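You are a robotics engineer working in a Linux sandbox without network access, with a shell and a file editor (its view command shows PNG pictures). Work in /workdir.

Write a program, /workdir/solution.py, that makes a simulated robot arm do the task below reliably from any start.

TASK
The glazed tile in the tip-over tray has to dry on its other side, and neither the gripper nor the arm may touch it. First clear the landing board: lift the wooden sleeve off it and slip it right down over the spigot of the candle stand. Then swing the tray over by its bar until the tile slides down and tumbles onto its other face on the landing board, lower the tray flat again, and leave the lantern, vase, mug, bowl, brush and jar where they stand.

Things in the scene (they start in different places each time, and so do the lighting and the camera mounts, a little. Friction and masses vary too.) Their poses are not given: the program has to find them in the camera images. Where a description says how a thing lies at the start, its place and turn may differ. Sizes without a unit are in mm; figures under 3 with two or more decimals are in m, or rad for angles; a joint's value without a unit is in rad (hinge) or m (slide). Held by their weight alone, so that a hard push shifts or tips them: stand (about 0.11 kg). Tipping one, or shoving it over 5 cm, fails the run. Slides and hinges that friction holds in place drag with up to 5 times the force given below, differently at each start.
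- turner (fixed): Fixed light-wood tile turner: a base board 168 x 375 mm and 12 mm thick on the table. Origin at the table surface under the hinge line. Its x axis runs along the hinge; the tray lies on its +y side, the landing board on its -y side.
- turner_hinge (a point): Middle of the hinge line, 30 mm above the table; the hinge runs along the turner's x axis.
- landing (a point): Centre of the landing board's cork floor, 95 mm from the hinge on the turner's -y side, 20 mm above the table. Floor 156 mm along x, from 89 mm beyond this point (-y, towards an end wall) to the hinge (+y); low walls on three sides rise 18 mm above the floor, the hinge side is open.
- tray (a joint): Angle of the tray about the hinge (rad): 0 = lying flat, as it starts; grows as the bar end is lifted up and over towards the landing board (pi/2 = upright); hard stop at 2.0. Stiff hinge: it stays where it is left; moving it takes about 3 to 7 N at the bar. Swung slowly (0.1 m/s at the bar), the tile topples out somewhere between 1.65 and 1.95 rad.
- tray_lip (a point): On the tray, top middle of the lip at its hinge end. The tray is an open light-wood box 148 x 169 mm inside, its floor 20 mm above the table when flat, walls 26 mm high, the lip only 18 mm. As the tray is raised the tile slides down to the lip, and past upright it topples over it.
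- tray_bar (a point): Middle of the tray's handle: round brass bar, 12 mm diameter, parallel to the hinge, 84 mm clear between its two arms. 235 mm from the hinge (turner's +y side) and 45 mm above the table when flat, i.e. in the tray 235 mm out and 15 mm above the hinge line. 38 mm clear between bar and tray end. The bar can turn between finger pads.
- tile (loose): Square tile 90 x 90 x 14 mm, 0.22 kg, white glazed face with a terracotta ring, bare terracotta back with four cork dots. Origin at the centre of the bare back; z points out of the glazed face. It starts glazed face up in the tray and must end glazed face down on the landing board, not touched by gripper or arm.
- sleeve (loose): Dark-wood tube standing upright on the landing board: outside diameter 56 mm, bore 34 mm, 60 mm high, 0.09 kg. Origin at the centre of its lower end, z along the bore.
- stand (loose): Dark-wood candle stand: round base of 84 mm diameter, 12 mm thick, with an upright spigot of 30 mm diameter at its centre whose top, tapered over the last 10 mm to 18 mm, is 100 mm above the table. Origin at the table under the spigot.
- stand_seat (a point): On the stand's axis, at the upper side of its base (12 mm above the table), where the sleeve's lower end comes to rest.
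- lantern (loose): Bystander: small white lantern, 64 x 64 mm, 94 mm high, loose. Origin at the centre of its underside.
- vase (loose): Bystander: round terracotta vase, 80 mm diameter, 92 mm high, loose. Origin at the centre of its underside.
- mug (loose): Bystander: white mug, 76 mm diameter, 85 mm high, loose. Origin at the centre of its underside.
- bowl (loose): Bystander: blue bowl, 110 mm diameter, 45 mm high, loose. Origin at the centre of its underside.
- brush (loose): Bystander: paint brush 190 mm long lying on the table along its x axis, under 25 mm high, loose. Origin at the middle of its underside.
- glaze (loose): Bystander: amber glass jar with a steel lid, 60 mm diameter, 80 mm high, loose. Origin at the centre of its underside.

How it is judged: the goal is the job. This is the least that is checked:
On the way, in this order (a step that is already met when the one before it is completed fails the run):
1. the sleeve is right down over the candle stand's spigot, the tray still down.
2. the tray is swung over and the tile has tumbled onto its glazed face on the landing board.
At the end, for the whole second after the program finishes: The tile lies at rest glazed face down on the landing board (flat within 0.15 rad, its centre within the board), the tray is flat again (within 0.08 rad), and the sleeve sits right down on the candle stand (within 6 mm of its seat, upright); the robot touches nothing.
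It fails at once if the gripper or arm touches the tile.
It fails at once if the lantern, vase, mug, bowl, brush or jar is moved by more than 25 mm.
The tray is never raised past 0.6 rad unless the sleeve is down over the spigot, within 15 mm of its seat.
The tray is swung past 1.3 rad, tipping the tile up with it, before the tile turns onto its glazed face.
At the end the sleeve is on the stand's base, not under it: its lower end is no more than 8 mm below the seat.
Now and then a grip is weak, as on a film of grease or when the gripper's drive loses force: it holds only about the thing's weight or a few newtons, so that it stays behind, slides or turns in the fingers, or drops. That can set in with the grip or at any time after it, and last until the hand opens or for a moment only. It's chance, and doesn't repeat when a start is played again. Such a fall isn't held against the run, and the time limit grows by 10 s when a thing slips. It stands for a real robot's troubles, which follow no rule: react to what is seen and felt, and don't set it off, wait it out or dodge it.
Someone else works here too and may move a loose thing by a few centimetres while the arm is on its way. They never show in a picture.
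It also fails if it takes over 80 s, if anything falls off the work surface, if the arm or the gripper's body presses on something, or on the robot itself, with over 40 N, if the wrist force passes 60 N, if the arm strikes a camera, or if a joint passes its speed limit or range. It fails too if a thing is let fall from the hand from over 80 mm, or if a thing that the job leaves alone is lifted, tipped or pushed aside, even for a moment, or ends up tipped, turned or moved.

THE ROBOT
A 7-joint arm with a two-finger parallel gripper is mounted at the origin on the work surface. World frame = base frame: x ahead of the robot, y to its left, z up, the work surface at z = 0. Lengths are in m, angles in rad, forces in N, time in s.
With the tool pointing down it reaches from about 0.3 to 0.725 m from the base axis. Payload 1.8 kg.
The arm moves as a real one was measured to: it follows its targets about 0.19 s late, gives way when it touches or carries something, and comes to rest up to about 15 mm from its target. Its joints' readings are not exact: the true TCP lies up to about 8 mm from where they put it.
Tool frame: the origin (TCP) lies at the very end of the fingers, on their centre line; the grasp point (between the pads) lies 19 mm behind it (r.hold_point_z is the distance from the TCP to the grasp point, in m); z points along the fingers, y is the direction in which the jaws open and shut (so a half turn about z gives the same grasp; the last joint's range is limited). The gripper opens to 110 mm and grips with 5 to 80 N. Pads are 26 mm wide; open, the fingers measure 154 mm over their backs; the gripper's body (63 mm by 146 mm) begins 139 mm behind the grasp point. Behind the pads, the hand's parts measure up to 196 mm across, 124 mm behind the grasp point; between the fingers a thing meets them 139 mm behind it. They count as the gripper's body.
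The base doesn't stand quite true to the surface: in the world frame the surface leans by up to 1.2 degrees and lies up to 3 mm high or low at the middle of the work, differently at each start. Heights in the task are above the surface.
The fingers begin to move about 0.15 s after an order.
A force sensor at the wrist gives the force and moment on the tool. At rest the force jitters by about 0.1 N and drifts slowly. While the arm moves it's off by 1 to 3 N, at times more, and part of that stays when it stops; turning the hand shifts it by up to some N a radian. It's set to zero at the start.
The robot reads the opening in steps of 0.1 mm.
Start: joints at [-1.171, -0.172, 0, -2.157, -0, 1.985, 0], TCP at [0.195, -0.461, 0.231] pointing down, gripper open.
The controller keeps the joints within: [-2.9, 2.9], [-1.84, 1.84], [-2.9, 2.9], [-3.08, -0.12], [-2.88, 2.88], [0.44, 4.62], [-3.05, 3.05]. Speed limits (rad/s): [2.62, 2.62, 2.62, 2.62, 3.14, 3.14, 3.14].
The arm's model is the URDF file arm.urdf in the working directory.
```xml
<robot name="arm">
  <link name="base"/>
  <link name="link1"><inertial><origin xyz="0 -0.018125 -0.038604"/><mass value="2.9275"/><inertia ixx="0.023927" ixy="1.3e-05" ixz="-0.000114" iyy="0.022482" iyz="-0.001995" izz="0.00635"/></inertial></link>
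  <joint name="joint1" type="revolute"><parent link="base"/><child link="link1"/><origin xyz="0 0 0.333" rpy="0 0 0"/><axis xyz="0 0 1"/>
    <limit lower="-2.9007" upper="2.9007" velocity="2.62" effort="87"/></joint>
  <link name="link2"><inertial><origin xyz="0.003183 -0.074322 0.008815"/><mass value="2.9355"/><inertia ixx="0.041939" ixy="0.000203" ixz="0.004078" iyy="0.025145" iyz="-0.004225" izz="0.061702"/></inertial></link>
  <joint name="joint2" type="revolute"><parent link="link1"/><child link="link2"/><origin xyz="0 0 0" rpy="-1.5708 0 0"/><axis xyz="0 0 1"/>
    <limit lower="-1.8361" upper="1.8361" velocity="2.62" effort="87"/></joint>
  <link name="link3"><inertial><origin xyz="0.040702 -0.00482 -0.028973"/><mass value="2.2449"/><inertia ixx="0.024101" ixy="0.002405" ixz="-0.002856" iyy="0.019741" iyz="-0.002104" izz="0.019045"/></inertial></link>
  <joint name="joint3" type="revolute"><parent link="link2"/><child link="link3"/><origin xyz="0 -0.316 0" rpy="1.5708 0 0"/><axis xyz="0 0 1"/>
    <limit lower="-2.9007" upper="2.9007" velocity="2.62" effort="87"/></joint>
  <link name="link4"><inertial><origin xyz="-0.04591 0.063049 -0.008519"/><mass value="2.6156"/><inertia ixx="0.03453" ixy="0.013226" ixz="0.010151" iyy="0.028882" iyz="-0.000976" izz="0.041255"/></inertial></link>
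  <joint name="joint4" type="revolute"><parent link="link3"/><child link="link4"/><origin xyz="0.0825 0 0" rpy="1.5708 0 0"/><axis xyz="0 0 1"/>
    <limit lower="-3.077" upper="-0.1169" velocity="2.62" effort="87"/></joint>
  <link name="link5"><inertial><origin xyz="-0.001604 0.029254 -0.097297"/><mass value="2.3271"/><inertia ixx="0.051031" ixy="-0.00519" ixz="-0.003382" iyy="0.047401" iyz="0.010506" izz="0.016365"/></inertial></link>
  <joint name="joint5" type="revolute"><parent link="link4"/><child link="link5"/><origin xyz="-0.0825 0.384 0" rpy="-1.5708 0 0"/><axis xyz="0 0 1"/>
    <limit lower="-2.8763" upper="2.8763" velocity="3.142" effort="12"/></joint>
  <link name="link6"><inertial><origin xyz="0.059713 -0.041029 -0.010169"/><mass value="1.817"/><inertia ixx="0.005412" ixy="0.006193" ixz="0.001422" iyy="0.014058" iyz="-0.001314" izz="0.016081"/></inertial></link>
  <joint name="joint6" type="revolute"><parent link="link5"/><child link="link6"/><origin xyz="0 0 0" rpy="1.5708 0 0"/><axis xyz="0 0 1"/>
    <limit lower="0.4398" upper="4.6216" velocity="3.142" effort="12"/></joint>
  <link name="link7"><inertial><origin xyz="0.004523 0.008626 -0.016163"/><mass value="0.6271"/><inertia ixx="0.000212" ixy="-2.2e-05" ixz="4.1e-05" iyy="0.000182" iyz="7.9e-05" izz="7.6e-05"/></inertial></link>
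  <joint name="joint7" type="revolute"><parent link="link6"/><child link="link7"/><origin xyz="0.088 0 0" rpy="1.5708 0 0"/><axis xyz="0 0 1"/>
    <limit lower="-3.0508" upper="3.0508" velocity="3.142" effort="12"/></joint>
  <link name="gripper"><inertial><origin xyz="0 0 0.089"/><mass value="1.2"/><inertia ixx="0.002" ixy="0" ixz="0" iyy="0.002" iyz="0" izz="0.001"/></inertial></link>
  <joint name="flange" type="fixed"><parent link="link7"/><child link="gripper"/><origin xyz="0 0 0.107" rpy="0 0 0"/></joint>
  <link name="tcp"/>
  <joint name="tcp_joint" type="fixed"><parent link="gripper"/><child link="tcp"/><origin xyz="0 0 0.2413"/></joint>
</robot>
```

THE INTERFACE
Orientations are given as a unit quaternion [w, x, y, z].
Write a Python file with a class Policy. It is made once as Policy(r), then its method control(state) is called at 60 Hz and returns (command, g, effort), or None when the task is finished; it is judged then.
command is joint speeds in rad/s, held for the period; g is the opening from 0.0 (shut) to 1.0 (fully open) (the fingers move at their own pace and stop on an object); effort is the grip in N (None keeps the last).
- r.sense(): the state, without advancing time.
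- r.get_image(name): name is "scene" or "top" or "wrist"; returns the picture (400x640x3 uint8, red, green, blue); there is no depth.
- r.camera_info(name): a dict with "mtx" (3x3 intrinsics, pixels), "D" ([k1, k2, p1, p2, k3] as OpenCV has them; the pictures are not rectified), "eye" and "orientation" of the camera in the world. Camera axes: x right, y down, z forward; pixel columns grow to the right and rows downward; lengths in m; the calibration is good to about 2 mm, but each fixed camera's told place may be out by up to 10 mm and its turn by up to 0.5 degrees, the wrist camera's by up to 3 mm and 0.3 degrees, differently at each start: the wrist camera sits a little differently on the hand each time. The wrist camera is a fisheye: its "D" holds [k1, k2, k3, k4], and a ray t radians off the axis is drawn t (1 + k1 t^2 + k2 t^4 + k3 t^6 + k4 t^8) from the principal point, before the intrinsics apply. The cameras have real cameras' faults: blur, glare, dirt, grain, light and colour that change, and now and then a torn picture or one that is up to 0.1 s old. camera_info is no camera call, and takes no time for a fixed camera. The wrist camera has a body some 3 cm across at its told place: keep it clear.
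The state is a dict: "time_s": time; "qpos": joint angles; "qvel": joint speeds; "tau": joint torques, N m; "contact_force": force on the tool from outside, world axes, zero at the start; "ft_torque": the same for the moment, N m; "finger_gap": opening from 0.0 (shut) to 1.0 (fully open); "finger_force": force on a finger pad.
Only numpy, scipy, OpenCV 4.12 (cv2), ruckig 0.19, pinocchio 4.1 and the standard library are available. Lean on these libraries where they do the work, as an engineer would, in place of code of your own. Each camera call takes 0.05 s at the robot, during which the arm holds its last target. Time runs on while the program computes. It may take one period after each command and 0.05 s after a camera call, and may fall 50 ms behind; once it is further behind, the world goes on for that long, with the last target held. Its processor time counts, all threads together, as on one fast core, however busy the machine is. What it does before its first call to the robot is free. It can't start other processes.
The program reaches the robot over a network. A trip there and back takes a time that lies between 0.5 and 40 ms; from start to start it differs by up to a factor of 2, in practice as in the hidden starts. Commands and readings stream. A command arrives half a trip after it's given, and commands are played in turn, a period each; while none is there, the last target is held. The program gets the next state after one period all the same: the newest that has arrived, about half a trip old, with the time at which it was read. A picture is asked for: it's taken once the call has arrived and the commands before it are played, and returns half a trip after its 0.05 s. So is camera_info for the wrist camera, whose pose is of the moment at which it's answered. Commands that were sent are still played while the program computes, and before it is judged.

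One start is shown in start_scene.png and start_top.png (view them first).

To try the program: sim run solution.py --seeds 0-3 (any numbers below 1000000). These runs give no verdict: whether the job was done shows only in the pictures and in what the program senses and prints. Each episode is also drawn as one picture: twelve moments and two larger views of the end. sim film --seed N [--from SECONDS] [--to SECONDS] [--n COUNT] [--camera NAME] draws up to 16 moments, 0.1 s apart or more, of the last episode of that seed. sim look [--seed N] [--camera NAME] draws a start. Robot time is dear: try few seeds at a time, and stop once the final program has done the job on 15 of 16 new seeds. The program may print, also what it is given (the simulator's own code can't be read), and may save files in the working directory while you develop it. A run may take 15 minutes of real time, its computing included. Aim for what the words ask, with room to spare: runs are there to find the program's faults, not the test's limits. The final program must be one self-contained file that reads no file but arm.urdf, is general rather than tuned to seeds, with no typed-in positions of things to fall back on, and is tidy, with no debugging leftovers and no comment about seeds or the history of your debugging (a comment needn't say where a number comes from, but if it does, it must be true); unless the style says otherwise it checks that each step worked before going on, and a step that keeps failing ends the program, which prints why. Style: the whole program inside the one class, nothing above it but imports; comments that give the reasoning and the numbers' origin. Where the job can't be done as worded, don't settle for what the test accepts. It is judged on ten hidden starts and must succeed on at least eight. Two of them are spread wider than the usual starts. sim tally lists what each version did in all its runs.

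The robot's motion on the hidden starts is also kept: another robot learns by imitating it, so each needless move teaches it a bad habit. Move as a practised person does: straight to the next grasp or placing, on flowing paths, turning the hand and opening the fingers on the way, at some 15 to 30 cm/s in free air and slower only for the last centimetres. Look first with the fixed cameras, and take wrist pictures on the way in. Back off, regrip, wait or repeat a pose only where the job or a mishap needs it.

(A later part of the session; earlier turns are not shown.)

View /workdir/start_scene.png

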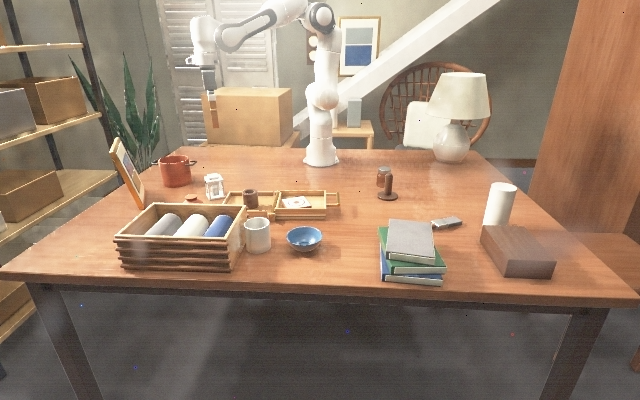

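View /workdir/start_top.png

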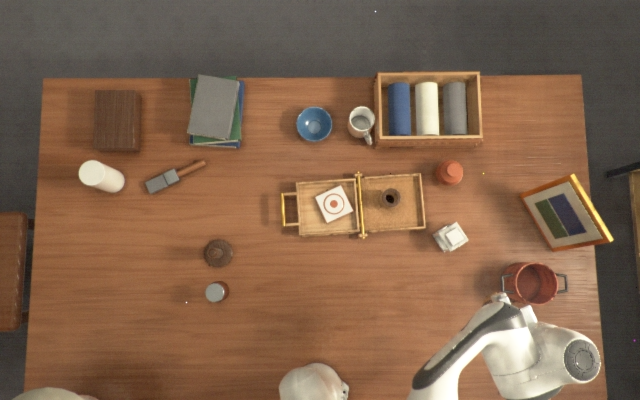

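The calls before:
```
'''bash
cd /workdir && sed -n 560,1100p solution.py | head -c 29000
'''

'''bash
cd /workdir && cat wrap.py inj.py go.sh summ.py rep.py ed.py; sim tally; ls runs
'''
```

```text
        crowding = ndimage.gaussian_filter1d(np.average(odd, 0, np.exp(-radii / 0.02)), 4, mode="wrap")
        yaws = self.nearest_half_turn(angles, np.clip(preferred, -0.5, 0.5))
        return yaws[np.argmin(crowding + np.roll(crowding, len(angles) // 2) + 0.15 * (yaws - preferred) ** 2)]

    def on_turner(self, points):
        return np.all(np.abs(self.place(self.turner.inverse(), points)[..., :2]) < (0.084, 0.19), axis=-1)

    def see_turner(self, view):
        """Refine the turner's pose, and with it the table's height and lean, from a wrist picture."""
        first = not self.turner_fits
        guesses = [self.turner * self.turned(2, angle) for angle in ((-0.04, 0, 0.04) if first else (0,))]
        pose, match = self.search(view, self.turner_outline, guesses, 0.04 if first else 0.025, self.turner.rotation[:, :2])
        pose, share = self.fit(view, self.turner_outline, pose, (0.01, 0.01, 0.01, 0.006, 0.006, 0.03), (4, 3, 2, 1.5))
        self.note("turner", match, share, pose, view=view, outline=self.turner_outline)
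        if share < 0.5 or match < 0.08:
            return False
        if first:
            # The joint readings can misstate the hand's turn by a couple of degrees; the top camera knows better.
            twist = self.turned(2, np.clip(self.yaw_of(pose.inverse() * self.turner), -0.06, 0.06)).inverse()
            self.mount, pose = twist * self.mount, view.hand * twist * view.hand.inverse() * pose
            view.camera = view.hand * self.mount
        view.turner = pose
        # The median of the last three rides over a stale or torn picture.
        self.turner_fits.append(np.r_[pose.translation, pin.log3(pose.rotation)])
        middle = np.median(self.turner_fits, 0)
        self.turner = pin.SE3(pin.exp3(middle[3:]), middle[:3])
        if not self.stand_seen:
            self.stand = self.turner * pin.SE3(np.eye(3), self.turner.actInv(self.stand.translation) * (1, 1, 0))
        return True

    def see_tray(self, view):
        """Measure the tray's angle, near the last one known, and put the turner where the tray is seen."""
        hinge = pin.SE3(np.eye(3), self.HINGE)
        angles = np.unique(np.clip(self.tray_angle + np.arange(-0.6, 0.6, 0.04), 0, self.TRAY_STOP))
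        pose, match = self.search(view, self.tray_outline, [self.turner * hinge * self.turned(0, angle) for angle in angles], 0.009, self.turner.rotation[:, :2])
        pose, share = self.fit(view, self.tray_outline, pose, (0.004, 0.003, 0.003, 0.04, 0.004, 0.004))
        bar = self.place(pose, self.BAR - self.HINGE)
        angle = self.angle_of(self.turner.actInv(bar))
        self.note("tray", match, share, angle, pose, view=view, outline=self.tray_outline)
        if share < 0.4 or match < 0.12:
            return False
        self.tray_angle = angle
        self.turner.translation += bar - self.place(self.turner * self.hinged(angle), self.BAR)
        return True

    def see_tile(self, view):
        """Is the tile on the landing board, back up? In hue, which shade and glare change least, it is a red
        square with four cork dots; their size and spacing were read off pictures."""
        x, y = np.meshgrid(np.arange(-0.1, 0.1, 0.004), np.arange(-0.21, 0.02, 0.004))
        points = self.place(self.turner, np.stack([x, y, 0 * x + self.FLOOR_Z + self.TILE_H], -1))
        red, green, blue = cv2.split(self.sample(view.image, self.project(view, points)).astype(np.float32))
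        hue = np.clip((red - green) / (np.abs(red - blue) + 10), 0, 1)
        line, best = np.arange(-0.052, 0.053, 0.004), 0.0
        for angle in np.radians(np.arange(0, 90, 7.5)):
            u, v = np.abs(np.stack(np.meshgrid(line, line), -1) @ pin.exp3(np.array([0, 0, angle]))[:2, :2]).T
            square, dots = np.maximum(u, v), np.exp(-(np.hypot(u - 0.029, v - 0.029) / 0.008) ** 4)
            # The board's own corner can pass for the square, so the dots must be there too.
            outer = cv2.matchTemplate(hue, np.float32(square < 0.045), cv2.TM_CCOEFF_NORMED)
            inner = cv2.matchTemplate(hue, np.float32(-dots), cv2.TM_CCOEFF_NORMED, mask=np.uint8(square < 0.04))
            best = max(best, np.minimum(outer + 0.25, np.nan_to_num(inner, posinf=0)).max())
        self.note("tile", best)
        return best > 0.48

    def see_sleeve(self, view):
        """Follow the loose sleeve. On the turner it is placed relative to the turner in the same picture, so
        that the picture's age drops out and the height is known."""
        local = self.turner.inverse() * self.sleeve
        anchored = self.on_turner(self.sleeve.translation) and self.see_turner(view)
        if not self.turner_fits:
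            return False
        self.sleeve, frame = self.turner * local, view.turner if anchored else self.turner
        if self.is_upright(self.sleeve):
            pose, match = self.search(view, self.sleeve_outline, [frame * local], 0.06, frame.rotation[:, :2])
            pose, share = self.fit(view, self.sleeve_outline, pose, (0.005, 0.005, 0.001 if anchored else 0.002, 1e-3, 1e-3, 1e-4))
            seen = share > 0.45 and match > 0.13
        else:
            guesses = [frame * pin.SE3(self.turned(2, angle).rotation @ local.rotation, local.translation) for angle in (-0.2, 0, 0.2)]
            pose, match = self.fit_fallen(view, self.without_shadows(view), guesses, 0.05)
            seen = share = match > 0.75
        self.note("sleeve", match, share, frame.inverse() * pose, view=view, outline=self.sleeve_outline, pose=pose)
        if seen:
            self.sleeve = self.turner * frame.inverse() * pose
        return seen

    def fit_fallen(self, view, shadowless, guesses, reach):
        """Fit a fallen sleeve. Its score, about 1 or more for the real one, is mostly for being darker than its
        surroundings all the way round, since straight edges that fit a part of its outline are everywhere."""
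        pose, _ = self.search(shadowless, self.sleeve_silhouette, guesses, reach, self.turner.rotation[:, :2])
        doubt = (0.005, 0.005, 0.002, 0.02, 0.02, 1e-4)
        if not self.is_upright(pose):
            # Rolled about its axis so that x points up, where there is least doubt.
            pose, doubt = pose * self.turned(2, np.arctan2(pose.rotation[2, 1], pose.rotation[2, 0])), (0.001, 0.005, 0.005, 0.1, 0.02, 1e-4)
        pose, _ = self.fit(shadowless, self.sleeve_outline, pose, doubt, (4, 2.5))
        pose, share = self.fit(view, self.sleeve_outline, pose, np.multiply(doubt, 0.4), (1.5, 1.5))
        _, pixels, normals, _ = self.edges(view, self.sleeve_silhouette, pose)
        outside, inside = self.sample(shadowless.log, np.array([pixels + 2.5 * normals, pixels - 2.5 * normals]))[..., 0]
        clear = self.sample(view.clear, pixels[None], cv2.INTER_NEAREST)[0]
        enclosed = np.sum(clear * np.clip((outside - inside) / 0.15, -1, 1)) / max(clear.sum(), 0.8 * len(clear))
        return pose, enclosed + 0.3 * share + self.match(view, self.sleeve_outline, pose, np.zeros((1, 3)))[0]

    def find_sleeve(self, view):
        """Look for a dropped sleeve: try it standing, and lying at every turn, on the darkest patches within reach.
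        The first top picture tells which of them are other things or their shadows."""
        def darkness(source, pixels):
            grey = self.sample(source.log, pixels)[..., 0]
            return cv2.GaussianBlur(grey, (0, 0), 9) - cv2.GaussianBlur(grey, (0, 0), 3.5)

        shadowless, points = self.without_shadows(view), self.plan_points(0.02, 0.005)
        pixels, off_turner = self.project(self.top, points), ~self.on_turner(points)
        tint = np.diff(cv2.blur(self.sample(self.top.log, pixels), (7, 7)), axis=2)
        taken = off_turner & (np.linalg.norm(tint - np.median(tint, (0, 1)), axis=2) > 0.2)
        was_dark = off_turner * np.clip(ndimage.maximum_filter(darkness(self.top, pixels), 5) / 0.15, 0, 1)

        points[..., 2] = 0.04 - (points - self.turner.translation)[..., :2] @ self.turner.rotation[:2, 2] + self.turner.translation[2]
        pixels = self.project(view, points)
        dark = darkness(shadowless, pixels)
        peaks = np.flatnonzero((dark == ndimage.maximum_filter(dark, 7)) & ~taken & (self.sample(view.clear, pixels, cv2.INTER_NEAREST) > 0)
                               & (np.linalg.norm(points, axis=2) < 0.75) & (np.linalg.norm((points - view.hand.translation)[..., :2], axis=2) < 0.3))
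        lying = [self.turned(2, angle) * self.turned(1, np.pi / 2) for angle in np.radians(np.arange(0, 180, 15))]
        found = []
        for peak in peaks[np.argsort(dark.flat[peaks])[-8:]]:
            x, y, _ = self.turner.actInv(points.reshape(-1, 3)[peak])
            floors = (0.0,) if off_turner.flat[peak] else (self.FLOOR_Z,) if y < 0 else (self.FLOOR_Z, self.FLOOR_Z + self.TILE_H)
            for turns, rise in (([self.turned(2, 0.0)], self.SLEEVE_H / 2), (lying, self.SLEEVE_R)):
                guesses = [self.turner * pin.SE3(turn.rotation, np.array([x, y, floor + rise])) for turn in turns for floor in floors]
                pose, score = self.fit_fallen(view, shadowless, guesses, 0.025)
                if self.distance(self.stand, pose) > 0.04:
                    found.append((score - 0.3 * was_dark.flat[peak], pose))
        score, pose = max(found, key=lambda item: item[0], default=(0.0, self.sleeve))
        self.note("find", [("U" if self.is_upright(f[1]) else "L") + "%.2f" % f[0] for f in sorted(found, key=lambda i: -i[0])][:4], pose, view=view, outline=self.sleeve_outline)
        if score < 0.85:
            return False
        self.sleeve = pose
        return True

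    def see_held(self, view, refine=False):
        """Check how the sleeve sits in the fingers, where it can slide and turn, and mask it in the picture.

        With the stand behind it, dark on dark, a fit is poorer than what is already known. So only the first
        two against a clear background refine it; after those, a new pose must fit clearly better than the old.
        """
        known = view.hand * self.held
        _, kept = self.fit(view, self.sleeve_outline, known, (5e-4, 5e-4, 5e-4, 1e-3, 3e-3, 1e-4), (1.5,))
        refine = refine and self.held_fits < 2
        for angles, reach in (((0,), 0.012), (np.arange(-0.6, 0.7, 0.15), 0.045)):
            pose, match = self.search(view, self.sleeve_outline, [known * self.turned(1, angle) for angle in angles], reach, view.hand.rotation[:, [0, 2]])
            pose, share = self.fit(view, self.sleeve_outline, pose, (0.005, 0.003, 0.003, 0.002, 0.04, 1e-4))
            self.note("held", kept, match, share, view.hand.inverse() * pose * pin.SE3(self.DOWN, np.zeros(3)), view=view, outline=self.sleeve_outline, pose=pose)
            if match > 0.18 and share > max(0.6, kept + (-0.05 if refine else 0.2)):
                self.held, self.held_fits = view.hand.inverse() * pose, self.held_fits + 1 if refine else 0
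                break
            if kept > 0.45:
                break
        self.hide(view, view.hand * self.held, np.vstack([self.ring(self.SLEEVE_R + 0.003, z, 16)[:, :3] for z in (-0.03, 0.03)]))

    def see_stand(self, view, from_side):
        """Follow the stand. Only a view from the side, with the spigot in it, may change its height."""
        view = self.without_shadows(view)
        guess = pin.SE3(self.turner.rotation, self.stand.translation)
        pose, match = self.search(view, self.stand_outline, [guess], 0.075, guess.rotation[:, :2])
        pose, share = self.fit(view, self.stand_outline, pose, (0.005, 0.005, 0.002 if from_side else 2e-4, 1e-3, 1e-3, 1e-4), (3, 2, 1.5))
        self.note("stand", match, share, pose, view=view, outline=self.stand_outline)
        if share < 0.4 or match < 0.2:
            return False
        self.stand, self.stand_seen = pose, True
        return True

    def see_seated(self, view):
        """Has a dropped sleeve fallen down the spigot by itself?"""
        seat = self.stand * pin.SE3(np.eye(3), np.array([0, 0, self.SEAT_Z + self.SLEEVE_H / 2]))
        pose, match = self.search(view, self.sleeve_outline, [seat], 0.012, seat.rotation[:, :2])
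        pose, share = self.fit(view, self.sleeve_outline, pose, (0.003, 0.003, 0.002, 0.005, 0.005, 1e-4))
        self.note("seat", match, share, self.stand.inverse() * pose, view=view, outline=self.sleeve_outline, pose=pose)
        return share > 0.6 and match > 0.15

    def note(self, *a, **k):
        pass

    # ------------------------------------------------------------------ vision

    def view(self, image, info, fisheye, hand=None, gap=0.0):
        """A picture made ready for edge matching. Log brightness makes an edge as strong in shade as in light."""
        log = cv2.GaussianBlur(cv2.LUT(image, self.log_table), (0, 0), 0.8)
        view = SimpleNamespace(image=image, log=log, slope=self.slope_of(cv2.transform(log, np.array([[0.5, 0.5, 0]])), fisheye),
                               camera=hand * self.mount if fisheye else self.pose_of(info), hand=hand, info=info,
                               fisheye=fisheye, clear=np.ones(image.shape[:2], np.uint8))
        view.clear[[0, -1]] = view.clear[:, [0, -1]] = 0
        if fisheye:
            # The hand hides part of the picture: its body everything below row 280, each finger a wedge.
            view.clear[280:] = 0
            for side in (-1, 1):
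                self.hide(view, hand, [(x, side * (gap / 2 + y), z) for x in (-0.015, 0.015) for y, z in
                                       ((-0.002, 0.002), (0.005, 0.002), (-0.002, -0.12), (0.034, -0.12))])
        return view

    @staticmethod
    def slope_of(grey, smooth):
        grey = cv2.GaussianBlur(grey, (0, 0), 1.0) if smooth else grey
        return cv2.merge([cv2.Sobel(grey, -1, 1, 0, scale=1 / 8), cv2.Sobel(grey, -1, 0, 1, scale=1 / 8)])

    def without_shadows(self, view):
        """The stand sits in a rim of shadow some 3 mm wide that passes for its edge. Shadow dims red and blue
        alike, while the dark wood mostly lacks the table's red: red less 0.6 of blue keeps the true edge."""
        grey = cv2.transform(view.log, np.array([[1, 0, -0.6]]))
        return SimpleNamespace(**{**vars(view), "log": cv2.merge([grey, grey]), "slope": self.slope_of(grey, True)})

    def hide(self, view, pose, points):
        """Leave the hull of a body's points out of all later matching in this picture."""
        cv2.fillConvexPoly(view.clear, cv2.convexHull(self.project(view, self.place(pose, points)).astype(np.int32)), 0)

    @staticmethod
    def pose_of(info):
        return pin.SE3(Rotation.from_quat(info["orientation"], scalar_first=True).as_matrix(), np.array(info["eye"]))

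    @staticmethod
    def turned(axis, angle):
        return pin.SE3(pin.exp3(angle * np.eye(3)[axis]), np.zeros(3))

    @staticmethod
    def place(pose, points):
        return np.asarray(points) @ pose.rotation.T + pose.translation

    @staticmethod
    def project(view, points):
        """World points to pixels. OpenCV's own projection also builds Jacobians, too slow for the searches."""
        local = (points - view.camera.translation) @ view.camera.rotation
        x, y, z = local[..., 0], local[..., 1], local[..., 2]
        k, mtx = view.info["D"], view.info["mtx"]
        if view.fisheye:
            radius = np.sqrt(x * x + y * y) + 1e-9
            angle = np.arctan2(radius, z)
            scale = angle * np.polyval([*k[3::-1], 1], angle * angle) / radius
        else:
            scale = np.polyval([k[4], k[1], k[0], 1], (x * x + y * y) / (z * z)) / z
        return np.stack([x * scale * mtx[0, 0] + mtx[0, 2], y * scale * mtx[1, 1] + mtx[1, 2]], -1)

    @staticmethod
    def sample(image, pixels, mode=cv2.INTER_LINEAR):
        return cv2.remap(image, pixels.astype(np.float32), None, mode, borderMode=cv2.BORDER_REPLICATE)

    # An outline is an array of rows [point (3), direction along the edge (3), direction across it (3), sign],
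    # in the thing's frame, for an eye at the given place in that frame. The sign is +1 where the picture
    # should get brighter across the edge, -1 where darker, and 0 where that depends on the light.

    @staticmethod
    def ring(radius, z, count):
        angle = np.linspace(0, 2 * np.pi, count, endpoint=False)
        c, s, zero = np.cos(angle), np.sin(angle), np.zeros(count)
        return np.column_stack([radius * c, radius * s, zero + z, -s, c, zero, c, s, zero, zero + 1])

    @staticmethod
    def flanks(radius, heights, eye):
        """The two lines where the line of sight grazes an upright cylinder."""
        reach = np.hypot(*eye[:2])
        if reach < 1.5 * radius:
            return np.zeros((0, 10))
        angles = np.arctan2(eye[1], eye[0]) + np.arccos(radius / reach) * np.array([-1, 1])
        return np.array([(radius * c, radius * s, z, 0, 0, 1, c, s, 0, 1)
                         for c, s in zip(np.cos(angles), np.sin(angles)) for z in heights])

    @staticmethod
    def faces(rows, eye):
        return np.sum((eye - rows[:, :3]) * rows[:, 6:9], 1) > 0

    @staticmethod
    def off_axis(rows, eye, z):
        """How far from the axis each point's line of sight crosses the height z."""
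        share = (z - rows[:, 2:3]) / (eye[2] - rows[:, 2:3])
        return np.linalg.norm(rows[:, :2] + share * (eye[:2] - rows[:, :2]), axis=1)

    def sleeve_outline(self, eye):
        """The sleeve about its centre: both ends' rims, as far as they can be seen, and its flanks."""
        half = self.SLEEVE_H / 2
        side_on = np.hypot(*eye[:2]) / np.linalg.norm(eye)
        rows = [self.flanks(self.SLEEVE_R, np.linspace(-0.85, 0.85, max(5, int(18 * side_on))) * half, eye)]
        for z in (-half, half):
            rim, bore = self.ring(self.SLEEVE_R, z, 40), self.ring(self.BORE_R, z, 24)
            near = self.faces(rim, eye)
            if eye[2] / z <= 1:
                bore[:, 9] = -1
                rows += [rim[near], bore[(abs(eye[2]) > half) & (self.off_axis(bore, eye, -z) < self.BORE_R - 0.002)]]
            elif side_on > 0.93:
                rows += [rim[~near]]   # seen so nearly edge on, an end is a single line
            else:
                rim[near, 9] = bore[:, 9] = 0
                rows += [rim, bore]
        return np.vstack(rows)

    def sleeve_silhouette(self, eye):
        rows = self.sleeve_outline(eye)
        return rows[rows[:, 9] > 0]

    def stand_outline(self, eye):
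        """The stand: its base against the table, the spigot's flanks and the spigot's tip."""
        foot, seat = self.ring(self.BASE_R, 0.0, 64), self.ring(self.BASE_R, self.SEAT_Z, 64)
        base = np.where(self.faces(foot, eye)[:, None], foot, seat)
        covered = np.min([self.off_axis(base, eye, z) for z in np.linspace(0.02, self.SPIGOT_Z, 6)], 0) < self.SPIGOT_R + 0.002
        shoulder, tip = self.ring(self.SPIGOT_R, self.SPIGOT_Z - 0.01, 16), self.ring(0.009, self.SPIGOT_Z, 10)
        shoulder[:, 9] = tip[:, 9] = 0
        return np.vstack([base[~covered], self.flanks(self.SPIGOT_R, np.linspace(0.025, 0.085, 7), eye), shoulder, tip])

    @staticmethod
    def centre_lines(parts):
        """Points every 16 mm along straight parts, as rows [point (3), direction (3), half width, is a rod]."""
        rows = []
        for start, end, width, rod in parts:
            start, end = np.array(start) / 1000, np.array(end) / 1000
            length = np.linalg.norm(end - start)
            rows += [(*point, *(end - start) / length, width / 2000, rod)
                     for point in np.linspace(start, end, int(length / 0.016) + 3)[1:-1]]
        return np.array(rows)

    @staticmethod
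    def strips(lines, eye):
        """Both edges of the light wall tops and brass rods; a rod's edges lie square to the line of sight."""
        points, along = lines[:, :3], lines[:, 3:6]
        across = np.cross(along, np.where(lines[:, 7:] > 0, eye - points, (0, 0, 1)))
        across /= np.linalg.norm(across, axis=1, keepdims=True)
        return np.vstack([np.column_stack([points + side * lines[:, 6:7] * across, along, side * across, -np.ones(len(lines))])
                          for side in (-1, 1)])

    def turner_outline(self, eye):
        return self.strips(self.turner_lines, eye)

    def tray_outline(self, eye):
        """The tray about the middle of its hinge."""
        return self.strips(self.tray_lines, eye)

    def edges(self, view, outline, pose):
        """An outline's points with their pixels, their normals in the picture and their signs."""
        rows = outline(pose.actInv(view.camera.translation))
        points = rows[:, :3]
        pixels, ahead, beside = self.project(view, self.place(pose, [points, points + 1e-4 * rows[:, 3:6], points + 1e-4 * rows[:, 6:9]]))
        normals = (ahead - pixels)[:, ::-1] * (1, -1)
        normals *= (np.sign(np.sum(normals * (beside - pixels), 1)) / (np.linalg.norm(normals, axis=1) + 1e-12))[:, None]
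        return points, pixels, normals, rows[:, 9]

    def match(self, view, outline, pose, shifts, stride=1):
        """How well an outline fits at each of many shifts from a pose, from 0 (chance) to about 1."""
        points, _, normals, signs = (column[::stride] for column in self.edges(view, outline, pose))
        pixels = self.project(view, self.place(pose, points) + shifts[:, None])
        slope, clear = self.sample(view.slope, pixels), self.sample(view.clear, pixels, cv2.INTER_NEAREST)
        across = slope[..., 0] * normals[:, 0] + slope[..., 1] * normals[:, 1]
        along = np.abs(slope[..., 0] * normals[:, 1] - slope[..., 1] * normals[:, 0])
        # Saturating, so that many faint edges that run the right way outvote a few strong ones.
        votes = (np.where(signs == 0, np.abs(across), signs * across) - along) / (np.abs(across) + along + 0.015)
        return np.sum(votes * clear, 1) / (np.sum(clear, 1) + 0.15 * len(points))

    @staticmethod
    def grid(reach, step, axes):
        """Shifts within a circle, in the plane of two axes."""
        line = np.arange(-int(reach / step), int(reach / step) + 1) * step
        flat = np.stack(np.meshgrid(line, line), -1).reshape(-1, 2)
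        return flat[np.linalg.norm(flat, axis=1) <= reach] @ np.transpose(axes)

    def search(self, view, outline, guesses, reach, axes):
        """The best match within reach of any of the guessed poses: on a grid of 2.5 pixels with every other
        point of the outline, then finer about the best few places of the best two guesses."""
        step = 2.5 * np.linalg.norm(guesses[0].translation - view.camera.translation) / view.info["mtx"][0, 0]
        coarse, fine, found = self.grid(reach, step, axes), self.grid(0.75 * step, step / 3, axes), []
        rough = [(self.match(view, outline, pose, coarse, stride=2), pose) for pose in guesses]
        for scores, pose in sorted(rough, key=lambda item: -item[0].max())[:2]:
            shifts = (coarse[np.argsort(scores)[-6:], None] + fine).reshape(-1, 3)
            scores = self.match(view, outline, pose, shifts)
            found.append((pin.SE3(pose.rotation, pose.translation + shifts[np.argmax(scores)]), scores.max()))
        return max(found, key=lambda item: item[1])

    def fit(self, view, outline, pose, doubt, windows=(4, 2.5, 1.5)):
        """Pull an outline onto the nearest edges. The doubt is how far the pose may be out along and about
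        its own axes; the windows, in pixels, shrink as the fit closes in. Returns the pose and the share of
        the outline that lies on an edge."""
        doubt, state = np.array(doubt), np.zeros(6)

        def moved(x):
            return pose * pin.SE3(pin.exp3(x[3:] * doubt[3:]), x[:3] * doubt[:3])

        for window in windows:
            points, pixels, normals, signs = self.edges(view, outline, moved(state))
            clear = self.sample(view.clear, pixels[None], cv2.INTER_NEAREST)[0] > 0
            if clear.sum() < 15:
                return pose, 0.0
            points, pixels, normals, signs = points[clear], pixels[clear], normals[clear], signs[clear]
            steps = np.arange(-2 * window - 0.5, 2 * window + 0.6, 0.25)
            profile = self.sample(view.log, pixels[:, None] + steps[:, None] * normals[:, None])
            change, steps = profile[:, 4:] - profile[:, :-4], steps[2:-2]
            strength = np.linalg.norm(change, axis=2) * np.where(change[..., :2].sum(2) * signs[:, None] < 0, 0.4, 1)
            peaks = strength * (strength >= ndimage.maximum_filter1d(strength, 5, axis=1))
            best = np.argmax(np.minimum(peaks, 0.25) * np.exp(-0.5 * (steps / window) ** 2), 1)
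            index = np.arange(len(best))
            weights = np.clip(peaks[index, best] / 0.12, 0, 1)
            # In log brightness a blurred edge peaks about 0.3 pixel too far on its dark side.
            found = pixels + (steps[best] + 0.3 * np.sign(change[index, best, :2].sum(1)))[:, None] * normals
            # Over a pixel or two the misses are linear in the pose. Reweighting (Cauchy) drops the edges
            # that belong to other things.
            trials = np.array([self.place(moved(x), points) for x in state + np.vstack([np.zeros(6), 0.1 * np.eye(6)])])
            misses = np.sum((self.project(view, trials) - found) * normals, 2)
            jacobian, start, miss, scale = (misses[1:] - misses[0]).T / 0.1, state, misses[0], 0.35 * window
            for _ in range(5):
                pull = jacobian.T * weights ** 2 / (scale ** 2 + miss ** 2)
                state = np.linalg.solve(pull @ jacobian + np.eye(6), pull @ (jacobian @ start - misses[0]))
                miss = misses[0] + jacobian @ (state - start)
        return moved(state), np.mean((np.abs(miss) < 0.9) & (weights > 0.35))

    # ------------------------------------------------------------------ motion

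    def read(self, state):
        self.state, self.now = state, state["time_s"]
        self.hand, self.gap = self.hand_pose(state["qpos"]), state["finger_gap"] * self.JAW_SPAN
        self.speed = np.linalg.norm(self.jacobian(state["qpos"], self.tcp)[:3] @ state["qvel"])
        self.force += 0.3 * (state["contact_force"] - self.force)
        self.load = self.force - self.force_zero

    def hand_pose(self, q):
        pin.framesForwardKinematics(self.model, self.data, q)
        return self.data.oMf[self.tcp].copy()

    def jacobian(self, q, frame):
        return pin.computeFrameJacobian(self.model, self.data, q, frame, pin.LOCAL_WORLD_ALIGNED)

    def hand_at(self, point, yaw, pitch=0.0):
        """A hand pose pointing down at the (slightly leaning) table, or pitched about the jaws' axis."""
        lean = self.turner.rotation @ pin.exp3(np.array([0, 0, -self.yaw_of(self.turner)]))
        return pin.SE3(lean @ pin.rpy.rpyToMatrix(0, pitch, yaw) @ self.DOWN, np.array(point))

    @staticmethod
    def yaw_of(pose):
        return np.arctan2(pose.rotation[1, 0], pose.rotation[0, 0])

    @staticmethod
    def nearest_half_turn(yaw, near):
        """A half turn of the hand gives the same grasp: the one of the two that is nearer a given yaw."""
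        return near + (yaw - near + np.pi / 2) % np.pi - np.pi / 2

    def coordinates(self, pose):
        return np.r_[pose.translation, pin.rpy.matrixToRpy(pose.rotation @ self.DOWN)[::-1]]

    def distance(self, goal, start=None):
        """Level distance to a goal, from the reference path's present point unless another start is given."""
        return np.linalg.norm(goal.translation[:2] - (self.ref[:2] if start is None else start.translation[:2]))

    def turn_left(self, goal):
        return np.abs(self.coordinates(goal) - self.ref)[3:].max()

    @property
    def arrived(self):
        return np.allclose(self.ref, self.path.target_position, atol=3e-4) and self.speed < 0.02

    def aim(self, goal, speed=FREE_SPEED, together=False):
        """Bend the path towards a new goal without stopping. Height has its own pace unless asked to keep
        together with the rest, which is what rounds the corners between lifting, carrying and lowering."""
        target = self.coordinates(goal)
        way = np.abs(target[:2] - self.ref[:2]) + 1e-6
        self.path.target_position = target
        self.path.max_velocity = [*speed * np.maximum(way / np.linalg.norm(way), 0.4), speed, *self.TURN_SPEEDS]
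        sync = [Synchronization.Time] * 6
        sync[2] = Synchronization.Time if together else Synchronization.No
        self.path.per_dof_synchronization = sync

    def follow(self, pose):
        """Bypass the path generator for a path that is already smooth."""
        self.ref = self.coordinates(pose)
        self.path.current_position = self.path.target_position = self.ref
        self.path.current_velocity = self.path.current_acceleration = [0.0] * 6
        self.path.max_velocity = [self.FREE_SPEED] * 6

    def hold_here(self, trim):
        """Restart the path from where the hand is, which also takes the strain out of a contact."""
        self.follow(self.hand)
        se
```

```text


import pickle, time, sys
Base = Policy
class Policy(Base):
    def __init__(s, r):
        s.fh = None; s.phase=''
        super().__init__(r)
    def put(s, *a):
        if s.fh: pickle.dump(a, s.fh); s.fh.flush()
    def survey(s):
        try: super().survey()
        finally:
            name='runs/%s_%d.pkl' % (TAG, time.time_ns()); s.fh = open(name, 'wb'); print(name)
        s.put('top', s.now, s.top.image, s.top.info)
    def note(s, *a, view=None, outline=None, pose=None):
        f = lambda x: (np.r_[x.translation*1e3, np.degrees(pin.log3(x.rotation))].round(1).tolist() if isinstance(x, pin.SE3) else x if isinstance(x,(str,list)) else round(float(x), 3))
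        s.put('note', s.now, [f(x) for x in a], None if view is None else (outline.__name__, (pose or a[-1]).homogeneous))
    def wrist_view(s):
        b = s.r.sense(); v = super().wrist_view()
        s.put('pic', s.now, v.image, s.lens, v.hand.homogeneous, s.mount.homogeneous, s.gap, b, s.r.sense()); return v
    def control(s, st):
        o = super().control(st)
        g = s.steps; n=[]
        while g is not None and hasattr(g,'gi_code'): n.append(g.gi_code.co_name); g = g.gi_yieldfrom
        s.put('st', s.now, dict(st, ref=s.ref, tcp=s.coordinates(s.hand), load=s.load, trim=s.trim, cmd=None if o is None else o[0], ph='/'.join(n[1:]), ang=getattr(s,'tray_angle',0), speed=s.speed))
        return o
Logged = Policy
class Policy(Logged):
    def control(s, st):
        o = super().control(st)
        if o is None: return o
        if not hasattr(s,'inj'):
            s.inj={}; s.until=-1; s.rng=np.random.default_rng(int(abs(s.stand.translation[0])*1e3)); s.frac=s.rng.uniform(.2,.85); s.a1=s.rng.uniform(.15,1.9); s.a2=s.rng.uniform(.15,1.9); s.span=s.distance(s.stand,s.sleeve); print('inject',s.frac,s.a1,s.a2)
        g = s.steps; n=[]
        while g is not None and hasattr(g,'gi_code'): n.append(g); g = g.gi_yieldfrom
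        name=n[-1].gi_code.co_name
        def fire(k,dur,gap):
            if k not in s.inj: s.inj[k]=1; s.until=s.now+dur; s.og=gap/.11; s.put('note',s.now,['INJECT',k],None)
        if 'S' in TAG and name=='carry_sleeve' and s.distance(s.picked_at,s.hand)>s.frac*s.span: fire('drop',.15,.066)
        if 'B' in TAG and name=='swing':
            up=n[-1].gi_frame.f_locals['raising']
            if up and s.tray_angle>s.a1: fire('up',.2,.03)
            if not up and s.tray_angle<s.a2: fire('down',.2,.03)
        return (o[0],s.og,o[2]) if s.now<s.until else o
#!/bin/bash
# go.sh tag seeds [extra]
mkdir -p runs; (cat solution.py wrap.py; echo "TAG='$1'"; [ -n "$3" ] && cat $3) > dev.py; sim run dev.py --seeds $2
from rep import *
import pinocchio as pin
for f in sorted(glob.glob('runs/%s_*'%sys.argv[1])):
    L=load(f);N=[(r[1],r[2]) for r in L if r[0]=='note'];S=[r[2] for r in L if r[0]=='st'];print(f)
    for k,c in (('turner',(1,2)),('sleeve',(1,2)),('held',(1,2,3)),('stand',(1,2)),('tile',(1,)),('tray',(1,2,3))):
        print('  ',k,' '.join('/'.join('%.2f'%n[i] for i in c) for t,n in N if n[0]==k))
    print('   stand',[n[3][:3] for t,n in N if n[0]=='stand'][-5:]); print('   held',[(n[4][0],n[4][2],n[4][4]) for t,n in N if n[0]=='held'])
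    ph=None;o=[]
    for s in S:
        if s['ph']!=ph: o.append('%.1f %s'%(s['time_s'],s['ph'].split('/')[-1]));ph=s['ph']
    print('   ',', '.join(o))
    I=[s for s in S if s['ph'].endswith('lower_sleeve')]
    if I:
        F=np.array([s['load'] for s in I[1:]]);z=np.array([s['tcp'][2] for s in I[1:]]);m=z>z[-1]+.01
        print('   insert: Fxy %.1f Fz %.1f, end Fz %.1f z %.1f, miss %.1f'%(np.hypot(*F[m,:2].T).max() if m.any() else 0,F[m,2].max() if m.any() else 0,F[-1,2],z[-1]*1e3,max([0]+[np.linalg.norm((s['tcp']-s['ref'])[:2])*1e3 for s in I if z[-1]+.07<s['tcp'][2]<z[-1]+.09])))
    W=[s for s in S if s['ph'].endswith('swing')]
    if W: print('   swing: max angle %.3f end %.3f Fmax %.0f'%(max(s['ang'] for s in W),W[-1]['ang'],max(np.linalg.norm(s['load']) for s in W)))
from common import *
import sys
np.set_printoptions(precision=1,suppress=True,linewidth=220)
def load(f):
    o=[];h=open(f,'rb')
    try:
        while 1:o.append(pickle.load(h))
    except Exception: return o
if __name__=='__main__':
  L=load(sys.argv[1]); n=int(sys.argv[2]) if len(sys.argv)>2 else 0; t0,t1=map(float,sys.argv[3:5]) if len(sys.argv)>3 else (0,999);k=0;ph=None
  for r in L:
    if not t0<=r[1]<=t1: continue
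    if r[0]=='note': print('   %.2f'%r[1],*r[2])
    if r[0]=='st':
        l=r[2];k+=1
        if l['ph']!=ph or n and k%n==0: print('%.2f'%r[1],l['ph'] if l['ph']!=ph else '',l['tcp'][:3]*1e3,(l['tcp']-l['ref'])*1e3,'F',l['load'],'g %.1f %.0f'%(l['finger_gap']*110,l['finger_force']),'a %.3f v %.0f'%(l['ang'],l['speed']*1e3))
        ph=l['ph']
def sub(s,a,b,new):
    i=s.index(a); j=s.index(b,i); return s[:i]+new+s[j:]
def rep(s,a,b):
    assert s.count(a)==1,(s.count(a),a); return s.replace(a,b)
version 1, cap.py: 2 runs, on seeds 0-1; peak wrist force 0 N, highest fall 0 mm, largest shift of a thing to be left alone 0 mm
version 2, cap.py: 16 runs, on seeds 2-17; peak wrist force 0 N, highest fall 0 mm, largest shift of a thing to be left alone 0 mm
version 3, explore.py: 3 runs, on seeds 2-4; peak wrist force 27 N, highest fall 0 mm, largest shift of a thing to be left alone 0 mm
version 4, dev.py: 2 runs, on seeds 0-1; peak wrist force 25 N, highest fall 23 mm, largest shift of a thing to be left alone 0 mm
version 5, dev.py: 4 runs, on seeds 2-5; peak wrist force 61 N, highest fall 30 mm, largest shift of a thing to be left alone 52 mm
version 6, dev.py: 4 runs, on seeds 2-5; peak wrist force 20 N, highest fall 29 mm, largest shift of a thing to be left alone 0 mm
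version 7, dev.py: 4 runs, on seeds 6-9; peak wrist force 56 N, highest fall 103 mm, largest shift of a thing to be left alone 1 mm
version 8, dev.py: 4 runs, on seeds 6-9; peak wrist force 17 N, highest fall 108 mm, largest shift of a thing to be left alone 8 mm
The program as it stands hasn't run.
a_1799218507426157633.pkl
a_1799218507613004577.pkl
b_1799218952956739879.pkl
b_1799218952977717957.pkl
b_1799218954646606374.pkl
b_1799218955193347755.pkl
c_1799219369377772553.pkl
c_1799219369791470207.pkl
c_1799219370232099994.pkl
c_1799219371001438480.pkl
dSB_1799219502052349286.pkl
dSB_1799219503383612856.pkl
dSB_1799219503460032104.pkl
dSB_1799219503709873443.pkl
eSB_1799219790711144286.pkl
eSB_1799219790880840465.pkl
eSB_1799219791254883753.pkl
eSB_1799219791570065370.pkl
```

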